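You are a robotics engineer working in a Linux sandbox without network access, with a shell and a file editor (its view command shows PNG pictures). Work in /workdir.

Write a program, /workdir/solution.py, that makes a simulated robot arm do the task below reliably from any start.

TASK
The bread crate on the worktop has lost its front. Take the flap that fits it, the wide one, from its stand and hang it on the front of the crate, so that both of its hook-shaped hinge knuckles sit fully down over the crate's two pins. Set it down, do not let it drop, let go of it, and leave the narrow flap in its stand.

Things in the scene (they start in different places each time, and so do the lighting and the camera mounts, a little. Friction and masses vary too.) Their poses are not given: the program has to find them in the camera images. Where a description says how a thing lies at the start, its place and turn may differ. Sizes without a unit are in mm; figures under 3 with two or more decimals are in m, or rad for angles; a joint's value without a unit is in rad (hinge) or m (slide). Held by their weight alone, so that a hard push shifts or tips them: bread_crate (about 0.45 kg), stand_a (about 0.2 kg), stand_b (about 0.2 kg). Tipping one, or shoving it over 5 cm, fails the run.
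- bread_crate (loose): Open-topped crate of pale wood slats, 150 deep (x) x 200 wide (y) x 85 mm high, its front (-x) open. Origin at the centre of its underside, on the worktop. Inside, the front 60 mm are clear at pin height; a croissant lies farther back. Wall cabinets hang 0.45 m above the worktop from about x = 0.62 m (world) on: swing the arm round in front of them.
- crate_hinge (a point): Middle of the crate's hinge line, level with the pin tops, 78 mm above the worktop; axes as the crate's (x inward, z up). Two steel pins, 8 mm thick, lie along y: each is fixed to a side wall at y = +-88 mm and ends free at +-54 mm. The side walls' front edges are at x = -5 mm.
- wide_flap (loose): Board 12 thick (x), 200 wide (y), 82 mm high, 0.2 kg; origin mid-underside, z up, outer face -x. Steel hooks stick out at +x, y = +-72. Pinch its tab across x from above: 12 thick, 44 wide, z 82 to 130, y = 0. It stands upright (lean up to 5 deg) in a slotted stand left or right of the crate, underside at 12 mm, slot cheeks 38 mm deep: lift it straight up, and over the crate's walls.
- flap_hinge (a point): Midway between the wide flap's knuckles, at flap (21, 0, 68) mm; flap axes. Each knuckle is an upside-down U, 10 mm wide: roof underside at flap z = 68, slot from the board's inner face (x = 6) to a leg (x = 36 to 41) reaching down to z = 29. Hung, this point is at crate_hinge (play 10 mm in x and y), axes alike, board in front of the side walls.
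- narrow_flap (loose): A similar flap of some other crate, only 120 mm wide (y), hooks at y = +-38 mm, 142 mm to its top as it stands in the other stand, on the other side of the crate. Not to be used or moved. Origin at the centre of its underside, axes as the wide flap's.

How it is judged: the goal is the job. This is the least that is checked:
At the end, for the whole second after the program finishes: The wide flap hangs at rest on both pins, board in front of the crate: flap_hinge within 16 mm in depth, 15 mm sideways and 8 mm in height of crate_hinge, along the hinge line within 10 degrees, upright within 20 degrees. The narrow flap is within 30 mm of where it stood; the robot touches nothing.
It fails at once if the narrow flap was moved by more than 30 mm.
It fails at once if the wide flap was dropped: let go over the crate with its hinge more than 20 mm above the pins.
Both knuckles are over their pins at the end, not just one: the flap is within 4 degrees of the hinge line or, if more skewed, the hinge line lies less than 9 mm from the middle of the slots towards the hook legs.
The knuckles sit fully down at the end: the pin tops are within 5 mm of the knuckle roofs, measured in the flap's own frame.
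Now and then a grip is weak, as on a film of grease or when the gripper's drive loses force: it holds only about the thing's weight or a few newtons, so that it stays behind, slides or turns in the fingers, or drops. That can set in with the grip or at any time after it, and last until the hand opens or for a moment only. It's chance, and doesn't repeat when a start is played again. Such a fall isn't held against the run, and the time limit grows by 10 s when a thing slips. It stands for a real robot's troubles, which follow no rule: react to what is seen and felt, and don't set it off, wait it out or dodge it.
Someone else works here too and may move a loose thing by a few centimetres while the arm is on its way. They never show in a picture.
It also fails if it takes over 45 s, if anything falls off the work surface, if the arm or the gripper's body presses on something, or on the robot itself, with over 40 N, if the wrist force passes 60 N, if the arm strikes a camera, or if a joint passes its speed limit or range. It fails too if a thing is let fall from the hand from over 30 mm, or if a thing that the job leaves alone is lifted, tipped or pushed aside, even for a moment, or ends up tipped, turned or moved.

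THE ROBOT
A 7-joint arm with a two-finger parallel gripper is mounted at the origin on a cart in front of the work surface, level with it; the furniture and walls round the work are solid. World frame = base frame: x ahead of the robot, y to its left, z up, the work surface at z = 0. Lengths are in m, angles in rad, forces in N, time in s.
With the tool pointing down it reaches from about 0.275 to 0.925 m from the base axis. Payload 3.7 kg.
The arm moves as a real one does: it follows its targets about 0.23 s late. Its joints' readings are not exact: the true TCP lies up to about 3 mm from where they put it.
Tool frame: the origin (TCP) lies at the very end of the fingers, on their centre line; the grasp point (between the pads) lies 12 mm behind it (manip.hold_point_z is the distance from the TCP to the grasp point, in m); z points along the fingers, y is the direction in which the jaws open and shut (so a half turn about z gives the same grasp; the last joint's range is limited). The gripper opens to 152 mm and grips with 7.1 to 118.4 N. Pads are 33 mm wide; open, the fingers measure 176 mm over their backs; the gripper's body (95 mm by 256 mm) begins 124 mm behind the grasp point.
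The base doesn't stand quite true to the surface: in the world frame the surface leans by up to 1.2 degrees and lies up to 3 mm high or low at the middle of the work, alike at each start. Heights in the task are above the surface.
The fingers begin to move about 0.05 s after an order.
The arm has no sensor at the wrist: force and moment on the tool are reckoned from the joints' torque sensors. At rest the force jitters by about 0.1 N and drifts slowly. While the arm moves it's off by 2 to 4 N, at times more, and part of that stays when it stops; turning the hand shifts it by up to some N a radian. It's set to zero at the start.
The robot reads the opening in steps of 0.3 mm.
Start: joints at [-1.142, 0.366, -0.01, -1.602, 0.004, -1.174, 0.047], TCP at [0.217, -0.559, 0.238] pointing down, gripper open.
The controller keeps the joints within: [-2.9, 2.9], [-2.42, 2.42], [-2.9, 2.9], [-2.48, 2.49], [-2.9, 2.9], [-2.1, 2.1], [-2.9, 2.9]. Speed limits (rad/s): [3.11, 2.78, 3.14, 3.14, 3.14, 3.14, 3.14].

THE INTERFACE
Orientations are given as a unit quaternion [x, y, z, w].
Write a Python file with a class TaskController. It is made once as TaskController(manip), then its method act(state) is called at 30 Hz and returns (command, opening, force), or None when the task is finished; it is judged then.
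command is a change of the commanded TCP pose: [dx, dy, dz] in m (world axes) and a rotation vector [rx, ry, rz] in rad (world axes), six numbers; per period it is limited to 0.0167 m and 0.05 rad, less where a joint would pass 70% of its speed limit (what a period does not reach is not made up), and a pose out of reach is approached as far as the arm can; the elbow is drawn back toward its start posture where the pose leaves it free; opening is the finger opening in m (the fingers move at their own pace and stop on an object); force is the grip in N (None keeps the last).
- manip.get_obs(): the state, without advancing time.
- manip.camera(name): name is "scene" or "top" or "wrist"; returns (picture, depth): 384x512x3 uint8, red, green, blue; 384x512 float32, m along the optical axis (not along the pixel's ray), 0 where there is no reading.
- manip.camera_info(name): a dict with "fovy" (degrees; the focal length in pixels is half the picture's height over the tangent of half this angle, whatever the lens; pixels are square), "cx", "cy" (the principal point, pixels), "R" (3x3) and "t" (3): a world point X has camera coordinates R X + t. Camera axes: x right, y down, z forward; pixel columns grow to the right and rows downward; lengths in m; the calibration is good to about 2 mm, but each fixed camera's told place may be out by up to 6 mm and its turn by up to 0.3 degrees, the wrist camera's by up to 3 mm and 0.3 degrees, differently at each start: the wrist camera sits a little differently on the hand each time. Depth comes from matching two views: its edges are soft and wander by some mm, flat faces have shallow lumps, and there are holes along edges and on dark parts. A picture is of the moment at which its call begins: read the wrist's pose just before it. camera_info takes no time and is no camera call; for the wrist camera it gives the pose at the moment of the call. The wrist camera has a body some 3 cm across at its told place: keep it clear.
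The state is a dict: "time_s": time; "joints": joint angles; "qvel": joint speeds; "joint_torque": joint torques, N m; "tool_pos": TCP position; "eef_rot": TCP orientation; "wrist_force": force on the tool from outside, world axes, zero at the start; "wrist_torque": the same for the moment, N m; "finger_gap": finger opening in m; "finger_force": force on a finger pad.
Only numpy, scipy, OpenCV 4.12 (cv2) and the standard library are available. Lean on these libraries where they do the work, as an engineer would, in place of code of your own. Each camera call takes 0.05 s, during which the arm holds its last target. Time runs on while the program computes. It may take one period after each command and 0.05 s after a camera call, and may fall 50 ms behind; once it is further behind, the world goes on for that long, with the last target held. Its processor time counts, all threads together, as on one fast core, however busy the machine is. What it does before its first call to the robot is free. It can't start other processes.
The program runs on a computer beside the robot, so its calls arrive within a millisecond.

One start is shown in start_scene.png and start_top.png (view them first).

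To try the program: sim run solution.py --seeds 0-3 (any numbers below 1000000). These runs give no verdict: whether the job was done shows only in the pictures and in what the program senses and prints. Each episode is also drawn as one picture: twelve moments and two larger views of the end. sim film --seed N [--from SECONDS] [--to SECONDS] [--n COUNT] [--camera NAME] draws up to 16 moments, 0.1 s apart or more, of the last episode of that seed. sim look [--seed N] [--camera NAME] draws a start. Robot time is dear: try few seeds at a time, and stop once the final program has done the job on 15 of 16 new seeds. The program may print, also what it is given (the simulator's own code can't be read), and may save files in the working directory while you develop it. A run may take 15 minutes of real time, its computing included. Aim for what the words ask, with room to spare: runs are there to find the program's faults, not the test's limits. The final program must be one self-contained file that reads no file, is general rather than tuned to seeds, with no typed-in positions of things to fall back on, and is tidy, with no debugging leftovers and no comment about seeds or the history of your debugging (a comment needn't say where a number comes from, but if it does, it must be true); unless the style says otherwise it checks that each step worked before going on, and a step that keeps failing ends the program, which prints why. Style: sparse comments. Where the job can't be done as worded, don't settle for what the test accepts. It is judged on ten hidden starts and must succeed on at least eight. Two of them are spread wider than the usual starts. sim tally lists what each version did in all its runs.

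View /workdir/start_scene.png

View /workdir/start_top.png

```bash
cd /workdir; ls -la; sim --help; sim run --help; sim look --help; sim film --help; python3 -c "import numpy,scipy,cv2;print(numpy.__version__,scipy.__version__)"; python3 -c "import matplotlib"; nproc
```

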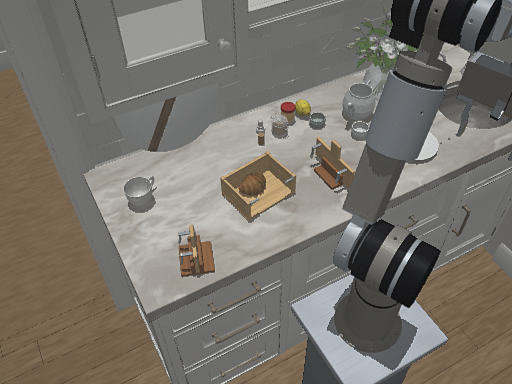

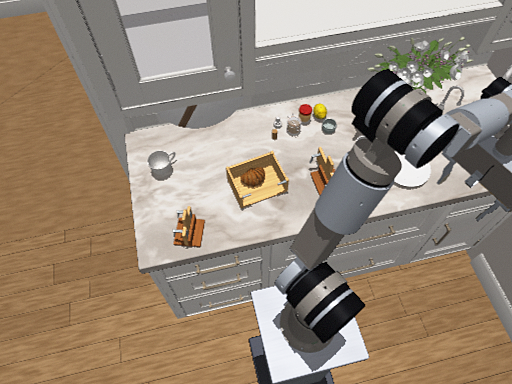

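```text
total 644
drwxr-xr-x  3 agent agent   4096 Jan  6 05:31 .
drwxr-xr-x 23 root  root    4096 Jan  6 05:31 ..
drwxr-xr-x  2 agent agent   4096 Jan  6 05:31 pics
-rw-r--r--  1 agent agent 295013 Jan  1  1970 start_scene.png
-rw-r--r--  1 agent agent 344324 Jan  1  1970 start_top.png
usage: sim [-h] {run,look,film,tally} ...

positional arguments:
  {run,look,film,tally}

options:
  -h, --help            show this help message and exit
usage: sim run [-h] [--seeds SEEDS] [--film] program

positional arguments:
  program

options:
  -h, --help     show this help message and exit
  --seeds SEEDS
  --film
usage: sim look [-h] [--seed SEED] [--camera CAMERA]

options:
  -h, --help       show this help message and exit
  --seed SEED
  --camera CAMERA
usage: sim film [-h] [--seed SEED] [--from START] [--to STOP] [--n N]
                [--camera CAMERA]

options:
  -h, --help       show this help message and exit
  --seed SEED
  --from START
  --to STOP
  --n N
  --camera CAMERA
2.3.5 1.16.1
4
Traceback (most recent call last):
  File "<string>", line 1, in <module>
    import matplotlib
ModuleNotFoundError: No module named 'matplotlib'
```

```bash
cd /workdir; for s in 1 2 3 4 5 6; do sim look --seed $s --camera top; done; sim look --seed 1 --camera wrist; sim look --seed 1; ls pics; sim tally
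```

```text
picture: /workdir/pics/look_1.png
picture: /workdir/pics/look_2.png
picture: /workdir/pics/look_3.png
picture: /workdir/pics/look_4.png
picture: /workdir/pics/look_5.png
picture: /workdir/pics/look_6.png
picture: /workdir/pics/look_7.png
picture: /workdir/pics/look_8.png
look_1.png
look_2.png
look_3.png
look_4.png
look_5.png
look_6.png
look_7.png
look_8.png
no runs yet
```

```bash
cd /workdir; python3 -c "
import cv2,numpy as np
im=[cv2.imread(f'pics/look_{i}.png') for i in range(1,9)]
print([i.shape for i in im])
im=[cv2.resize(i,(512,384)) for i in im]
cv2.imwrite('m.png',np.vstack([np.hstack(im[:4]),np.hstack(im[4:])]))"
```

View /workdir/m.png

```text
[(384, 512, 3), (384, 512, 3), (384, 512, 3), (384, 512, 3), (384, 512, 3), (384, 512, 3), (384, 512, 3), (384, 512, 3)]
```

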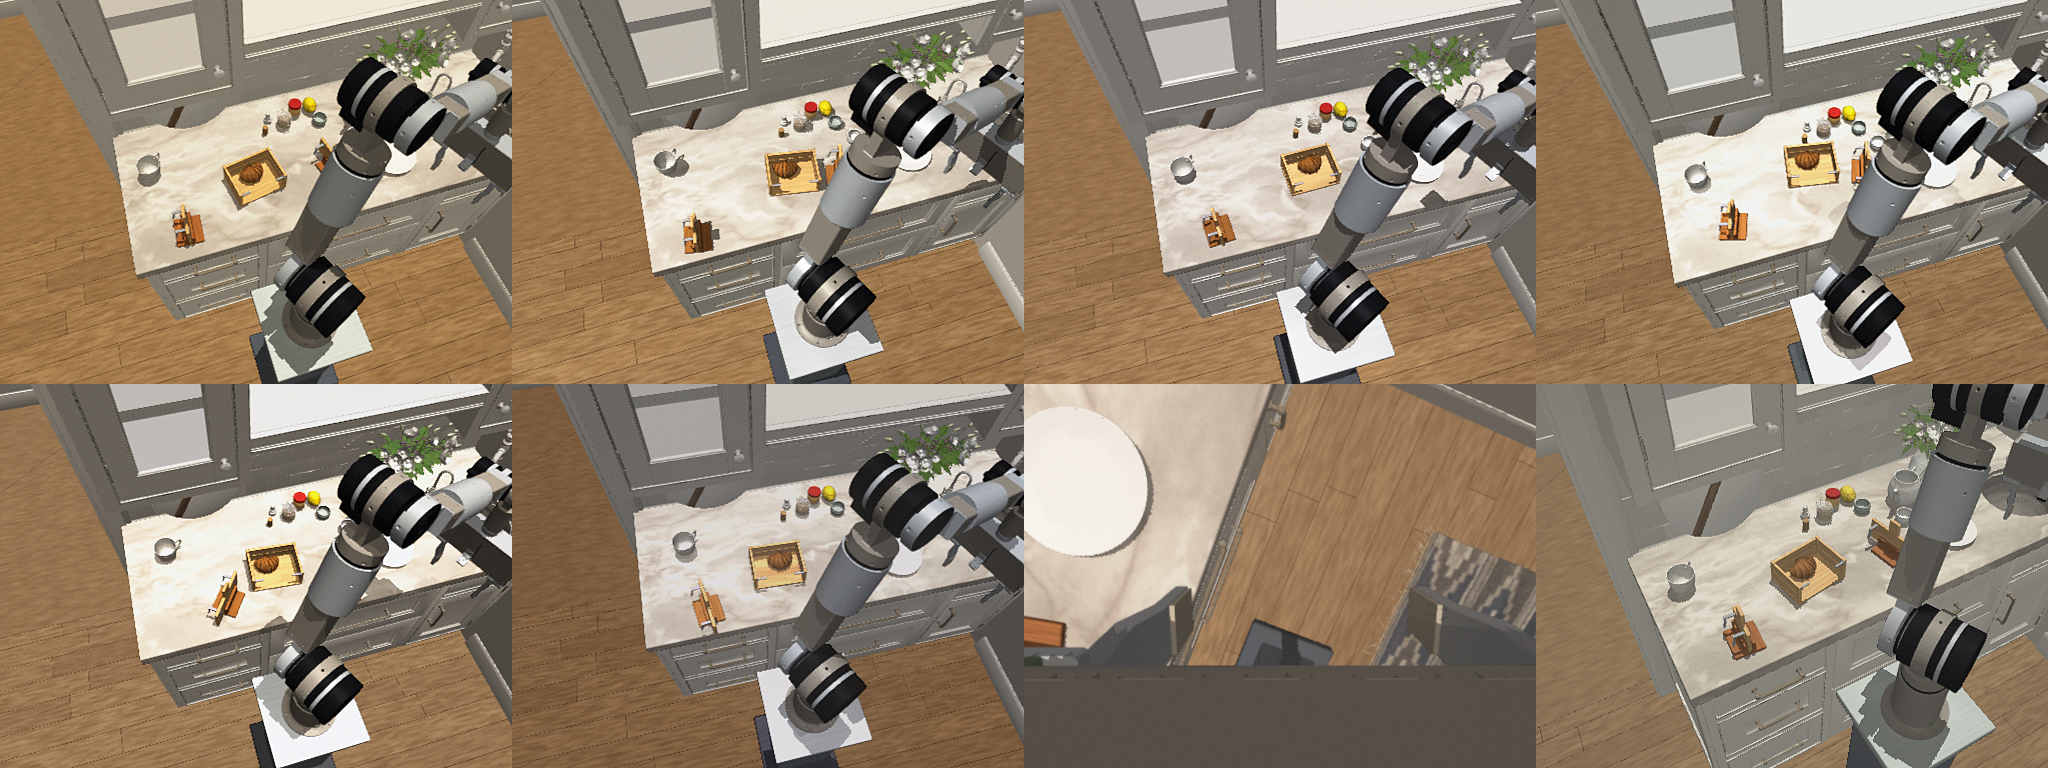

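```bash
cd /workdir; mkdir -p d; cat > probe.py <<'E'
import numpy as np, pickle
from scipy.spatial.transform import Rotation as Ro
np.set_printoptions(precision=4,suppress=True)
class TaskController:
    def __init__(s,m):
        s.m=m
    def act(s,st):
        print(st, s.m.hold_point_z)
        R=Ro.from_quat(st['eef_rot']).as_matrix(); print(R)
        out={}
        for c in ['scene','top','wrist']:
            i=s.m.camera_info(c); print(c,i, -np.array(i['R']).T@i['t'])
            out[c]=(s.m.camera(c),i)
        print('cam in tool',R.T@(-np.array(i['R']).T@i['t']-st['tool_pos']), R.T@np.array(i['R']).T)
        pickle.dump(out,open('d/p0.pkl','wb'))
        return None
E
sim run probe.py --seeds 1
```

```text
seed 1: ran (1.45 s)
  peaks (forces smoothed over 0.04 s; joint_speed as a share of its limit): {'wrist_N': 0.03, 'joint_speed': 0.0}
  printed:
    {'time_s': 0.0, 'joints': array([-1.1422,  0.3669, -0.01  , -1.6026,  0.004 , -1.1737,  0.0468]), 'qvel': array([-0.001 , -0.0001,  0.0008,  0.0004,  0.0009,  0.0018, -0.    ]), 'joint_torque': array([ -0.5381, -66.0041,  -2.5278,  21.4571,  -1.1146,   0.0555,
             0.0634]), 'tool_pos': array([ 0.2173, -0.5587,  0.2377]), 'eef_rot': array([ 0.8254, -0.5646, -0.0006, -0.0005]), 'wrist_force': array([0., 0., 0.]), 'wrist_torque': array([ 0.0029, -0.0067,  0.002 ]), 'finger_force': 0.0, 'finger_gap': 0.15236000000000002} 0.0115
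    [[ 0.3625 -0.932  -0.0005]
     [-0.932  -0.3625  0.0015]
     [-0.0016 -0.0001 -1.    ]]
    scene {'fovy': 40.44061380607241, 'cx': 264.38586691927594, 'cy': 189.3210820955671, 'R': array([[-0.4797, -0.8773, -0.0146],
           [-0.6403,  0.3613, -0.6779],
           [ 0.6   , -0.3158, -0.735 ]]), 't': array([0.3146, 0.3654, 1.418 ])} [-0.4659  0.5918  1.2946]
    top {'fovy': 48.44572566184105, 'cx': 253.89479669730514, 'cy': 187.28803963644336, 'R': array([[-0.2914, -0.9563, -0.0218],
           [-0.8223,  0.2621, -0.5052],
           [ 0.4888, -0.1293, -0.8627]]), 't': array([0.1891, 0.4259, 1.4082])} [-0.283   0.2513  1.4342]
    wrist {'fovy': 56.6954523968168, 'cx': 250.1307059702444, 'cy': 190.9606672932633, 'R': array([[-0.9319, -0.3628, -0.0001],
           [-0.3552,  0.9124,  0.2035],
           [-0.0737,  0.1897, -0.9791]]), 't': array([0.0202, 0.5598, 0.6083])} [ 0.2626 -0.6188  0.4817]
    cam in tool [ 0.072  -0.0204 -0.2441] [[ 0.0003 -0.9794 -0.202 ]
     [ 1.      0.0003  0.    ]
     [ 0.     -0.202   0.9794]]
1 run
```

```bash
cd /workdir; cat > u.py <<'E'
import numpy as np,cv2,pickle
np.set_printoptions(precision=4,suppress=True,linewidth=160)
def cloud(d,i):
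    f=192/np.tan(np.radians(i['fovy'])/2)
    v,u=np.mgrid[:384,:512]
    P=np.dstack([(u-i['cx'])/f*d,(v-i['cy'])/f*d,d])
    return (P-i['t'])@i['R']
def ortho(P,rgb,d,x0,x1,y0,y1,res,zmin=-.02,zmax=.15,zcut=.3,r=1):
    m=(d>0)&(P[...,2]<zcut)
    p=P[m];c=rgb[m];o=np.argsort(p[:,2]);p=p[o];c=c[o]
    H=int((x1-x0)/res);W=int((y1-y0)/res)
    a=np.zeros((H,W,3),np.uint8);b=a.copy()
    rr=((x1-p[:,0])/res).astype(int);cc=((y1-p[:,1])/res).astype(int)
    k=(rr>=0)&(rr<H-r)&(cc>=0)&(cc<W-r)
    col=cv2.applyColorMap((np.clip((p[:,2]-zmin)/(zmax-zmin),0,1)*255).astype(np.uint8)[:,None],cv2.COLORMAP_TURBO)[:,0]
    for i in range(r):
      for j in range(r):
        a[rr[k]+i,cc[k]+j]=c[k][:,::-1];b[rr[k]+i,cc[k]+j]=col[k]
    return a,b
E
python3 -c "
from u import *
o=pickle.load(open('d/p0.pkl','rb'))
rows=[]
for c in ['scene','top']:
    (rgb,d),i=o[c];P=cloud(d,i)
    rows.append(np.hstack(ortho(P,rgb,d,.2,1.0,-.8,.8,.002,r=2)))
    m=(d>0)&(P[...,2]>.4)&(P[...,0]>.5)&(P[...,0]<.75)
    p=P[m]
    for y in np.arange(-.7,.8,.1):
        q=p[(p[:,1]>y)&(p[:,1]<y+.1)]
        if len(q): print(c,round(y,1),len(q),q.min(0))
cv2.imwrite('m.png',np.vstack(rows))"
```

View /workdir/m.png

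```text
scene -0.5 16 [ 0.5012 -0.4928  0.4025]
scene -0.4 2 [ 0.6513 -0.3141  0.5563]
scene -0.3 122 [ 0.6105 -0.299   0.5544]
scene -0.2 373 [ 0.6066 -0.2     0.4929]
scene -0.1 756 [ 0.6061 -0.0997  0.4185]
scene -0.0 1920 [0.5869 0.0001 0.4188]
scene 0.1 3222 [0.5788 0.1    0.4082]
scene 0.2 3839 [0.6034 0.2    0.435 ]
scene 0.3 4436 [0.6024 0.3    0.4017]
scene 0.4 4659 [0.6047 0.4    0.4168]
top -0.7 335 [ 0.6048 -0.6998  0.4363]
top -0.6 538 [ 0.6039 -0.5995  0.4773]
top -0.5 740 [ 0.6066 -0.5     0.417 ]
top -0.4 1043 [ 0.5043 -0.4     0.4485]
top -0.3 1327 [ 0.5334 -0.2999  0.4435]
top -0.2 1533 [ 0.6053 -0.1998  0.4654]
top -0.1 1570 [ 0.6078 -0.1     0.5468]
top -0.0 2587 [0.5837 0.0002 0.4038]
top 0.1 3725 [0.576  0.1    0.4226]
top 0.2 4271 [0.6048 0.2    0.4019]
top 0.3 4882 [0.6041 0.3    0.4151]
top 0.4 4137 [0.6051 0.4    0.4234]
top 0.5 13 [0.6999 0.5021 0.409 ]
```

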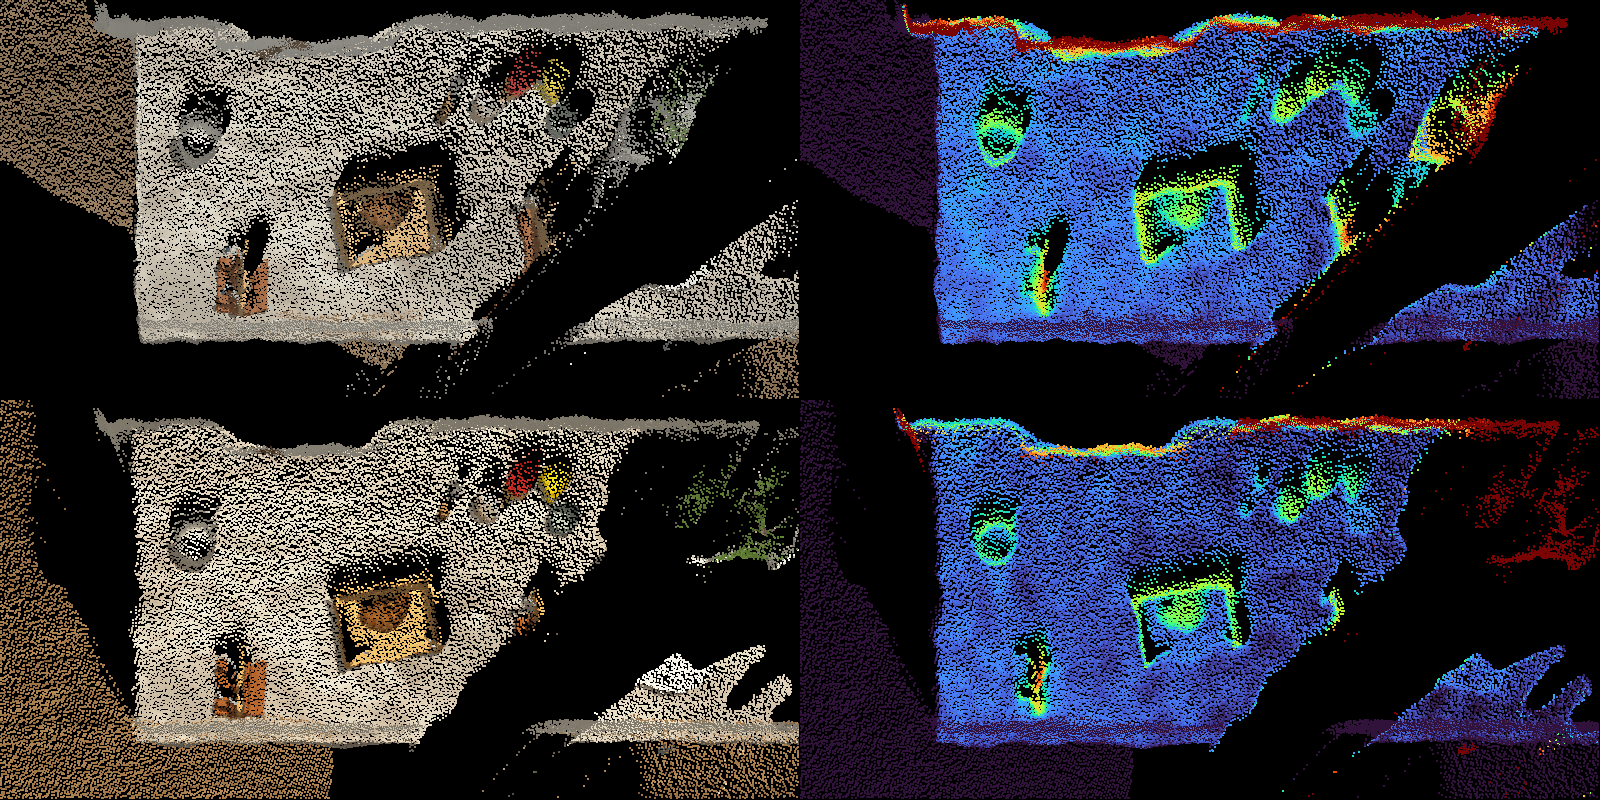

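```bash
cd /workdir; cat > probe.py <<'E'
import numpy as np, pickle, time
from scipy.spatial.transform import Rotation as Ro
np.set_printoptions(precision=4,suppress=True)
def down(y): return Ro.from_euler('z',y)*Ro.from_euler('x',np.pi)
class TaskController:
    def __init__(s,m):
        s.m=m; s.g=s.run(); s.out=[]
    def act(s,st):
        s.st=st
        return next(s.g,None)
    def move(s,p,R,T):
        n=int(T*30);p0=s.p;R0=s.R;rv=(R*R0.inv()).as_rotvec();l=0
        for k in range(1,n+1):
            u=k/n;u=u*u*(3-2*u)
            yield np.r_[(np.array(p)-p0)*(u-l),rv*(u-l)],0.152,None
            l=u
        s.p=np.array(p);s.R=R
        for k in range(21):
            yield np.zeros(6),0.152,None
            if k%5==0: print(k,s.st['tool_pos']-s.p,(Ro.from_quat(s.st['eef_rot'])*R.inv()).as_rotvec(),s.st['wrist_force'])
        print(s.st['joints'])
    def snap(s,c):
        st=s.m.get_obs();i=s.m.camera_info(c);s.out.append((c,s.m.camera(c),i,st))
    def run(s):
        s.p=s.st['tool_pos'];s.R=Ro.from_quat(s.st['eef_rot'])
        s.snap('scene');s.snap('top')
        for p,y,T in [((.42,-.28,.22),0,1.6),((.44,0,.22),0,1.2),((.40,.3,.22),0,1.2),((.46,0,.2),-1.57,1.8)]:
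            yield from s.move(p,down(y),T)
            s.snap('wrist')
        s.snap('scene');s.snap('top')
        pickle.dump(s.out,open('d/s_%d.pkl'%(s.out[0][2]['fovy']*1e4),'wb'))
E
sim run probe.py --seeds 4-5; ls d
cat > v.py <<'E'
from u import *
import sys
rows=[]
for f in sys.argv[1:]:
    o=pickle.load(open(f,'rb'))
    a=[];b=[]
    for c,(rgb,d),i,st in o:
        if c!='wrist':continue
        P=cloud(d,i)
        z=cv2.applyColorMap((np.clip((P[...,2]+.02)/.18,0,1)*255).astype(np.uint8),cv2.COLORMAP_TURBO);z[d==0]=0
        a.append(rgb[:300,:,::-1]);b.append(z[:300])
    rows+=[np.hstack(a),np.hstack(b)]
cv2.imwrite('m.png',np.vstack(rows))
E
python3 v.py d/s_*
```

View /workdir/m.png

```text
seed 4: ran (10.3 s)
  peaks (forces smoothed over 0.04 s; joint_speed as a share of its limit): {'wrist_N': 2.4, 'joint_speed': 0.27}
  printed:
    0 [-0.0099 -0.0148  0.0024] [ 0.0007 -0.0028 -0.065 ] [ 6.4994 -0.2689 -1.0638]
    5 [-0.001  -0.0027  0.0021] [-0.0004 -0.0035 -0.0133] [5.0683 0.0563 0.6196]
    10 [-0.0003  0.0002  0.0022] [-0.0024 -0.0024  0.0011] [ 5.5823 -0.5649 -0.1652]
    15 [-0.0029 -0.0007  0.002 ] [-0.0047  0.0003  0.002 ] [4.8055 1.3425 0.1118]
    20 [-0.0031 -0.0005  0.0003] [-0.0024  0.0026  0.0017] [4.5313 0.1731 1.281 ]
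    [-0.6698  0.1907  0.1664 -1.8881 -0.0397 -1.0668 -0.4889]
    0 [ 0.0018 -0.0274  0.0005] [ 0.001  -0.0019 -0.0029] [ 5.3711  0.5228 -0.332 ]
    5 [ 0.0022 -0.0071  0.0003] [ 0.0011 -0.0012  0.0016] [5.8644 0.917  0.0328]
    10 [ 0.0012 -0.0006  0.0002] [ 0.0003 -0.0007  0.0046] [ 6.0336 -0.0566 -0.4234]
    15 [-0.0008 -0.001   0.0001] [-0.0004 -0.0003  0.0004] [ 4.7933 -1.3357  0.6991]
    20 [-0.0025 -0.001   0.0002] [-0.0006 -0.0002 -0.0016] [ 6.345  -2.3079  0.5947]
    [-0.0978  0.0782  0.1796 -2.024  -0.0169 -1.0406  0.0914]
    0 [ 0.0049 -0.0259  0.0007] [ 0.0103 -0.0017 -0.0086] [ 6.5461  1.3449 -0.9792]
    5 [ 0.0002 -0.0047  0.0005] [ 0.0072 -0.0006 -0.0002] [ 4.9514  1.1569 -0.5389]
    10 [-0.0006 -0.0001  0.0008] [ 0.0035 -0.0011  0.0016] [ 5.2489 -0.7438  0.5578]
    15 [ 0.0003 -0.0009  0.0009] [ 0.0008 -0.0021 -0.0016] [ 5.732  -0.5602 -1.0627]
    20 [ 0.001  -0.0014  0.0009] [-0.0015 -0.0034 -0.0016] [ 5.8416 -1.3939  0.7312]
    [ 0.5018  0.1741  0.2367 -1.908  -0.0504 -1.0632  0.7611]
    0 [-0.0062  0.0155  0.0013] [-0.0027  0.0073  0.0779] [1.4719 2.0982 0.5967]
    5 [-0.0023  0.0047  0.0008] [-0.0021  0.0034  0.0238] [1.6153 3.0797 0.1144]
    10 [-0.0013 -0.0012  0.0009] [-0.0021  0.0014  0.0013] [ 2.235   2.5656 -0.733 ]
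    15 [-0.0003 -0.0013  0.0005] [-0.0005  0.0009 -0.0037] [ 2.4367  1.3026 -0.9743]
    20 [0.0006 0.0004 0.0001] [ 0.0014  0.001  -0.0034] [ 0.9133 -0.1367 -0.7753]
    [ 0.2567  0.2117 -0.2224 -1.9313  0.0566 -1.0053  1.5821]
seed 5: ran (10.3 s)
  peaks (forces smoothed over 0.04 s; joint_speed as a share of its limit): {'wrist_N': 2.4, 'joint_speed': 0.27}
  printed:
    0 [-0.0099 -0.0148  0.0025] [ 0.0006 -0.0028 -0.0649] [-1.4546 -2.3678 -0.929 ]
    5 [-0.001  -0.0027  0.0021] [-0.0004 -0.0036 -0.0133] [-1.0108 -3.1435  0.5657]
    10 [-0.0002  0.0001  0.0022] [-0.0025 -0.0026  0.0012] [-0.4428 -4.0035 -1.1167]
    15 [-0.0029 -0.0008  0.002 ] [-0.0048  0.0002  0.0019] [-3.0462 -2.5741 -0.4175]
    20 [-0.0031 -0.0005  0.0003] [-0.0023  0.0026  0.0017] [-1.1736 -4.0659  1.0633]
    [-0.6699  0.1908  0.1664 -1.888  -0.0396 -1.0668 -0.489 ]
    0 [ 0.0019 -0.0275  0.0006] [ 0.001  -0.002  -0.0029] [-0.5294 -2.3683  1.3605]
    5 [ 0.0023 -0.0072  0.0003] [ 0.0011 -0.0013  0.0016] [-2.7137 -4.1778  1.1629]
    10 [ 0.0012 -0.0006  0.0002] [ 0.0004 -0.0008  0.0046] [-1.4748 -3.9031  1.1643]
    15 [-0.0007 -0.0011  0.0002] [-0.0005 -0.0005  0.0005] [-1.4425 -4.1067  0.3568]
    20 [-0.0025 -0.001   0.0002] [-0.0006 -0.0003 -0.0015] [-1.2594 -4.082   0.7415]
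    [-0.0979  0.0782  0.1796 -2.024  -0.0169 -1.0405  0.0913]
    0 [ 0.0049 -0.0259  0.0007] [ 0.0103 -0.0018 -0.0086] [-1.9868 -3.6237  0.2633]
    5 [ 0.0002 -0.0047  0.0005] [ 0.0072 -0.0007 -0.0002] [-2.7178 -4.4382 -1.3429]
    10 [-0.0006 -0.0001  0.0008] [ 0.0035 -0.0012  0.0016] [-0.5106 -2.3571  0.7716]
    15 [ 0.0003 -0.0009  0.0009] [ 0.0008 -0.0022 -0.0016] [-0.3034 -3.1078  0.2818]
    20 [ 0.001  -0.0015  0.0009] [-0.0015 -0.0034 -0.0017] [-0.707  -3.5675 -0.3237]
    [ 0.5017  0.1741  0.2366 -1.9081 -0.0504 -1.0632  0.761 ]
    0 [-0.0062  0.0154  0.0013] [-0.0028  0.0073  0.0778] [ 2.0132 -2.4116  1.0609]
    5 [-0.0023  0.0047  0.0008] [-0.0022  0.0033  0.0238] [ 3.2353 -0.7435  1.0293]
    10 [-0.0013 -0.0013  0.0009] [-0.0022  0.0014  0.0012] [ 3.6571 -0.8398  0.8233]
    15 [-0.0003 -0.0013  0.0005] [-0.0006  0.001  -0.0037] [ 3.1203 -0.6934  0.6717]
    20 [0.0007 0.0004 0.0001] [ 0.0013  0.001  -0.0033] [ 1.4352 -1.3416  1.4277]
    [ 0.2567  0.2117 -0.2224 -1.9313  0.0565 -1.0053  1.5821]
seed 4 drawn, picture: /workdir/pics/film_3_4.png
seed 5 drawn, picture: /workdir/pics/film_3_5.png
2 run
p0.pkl
s_404406.pkl
```

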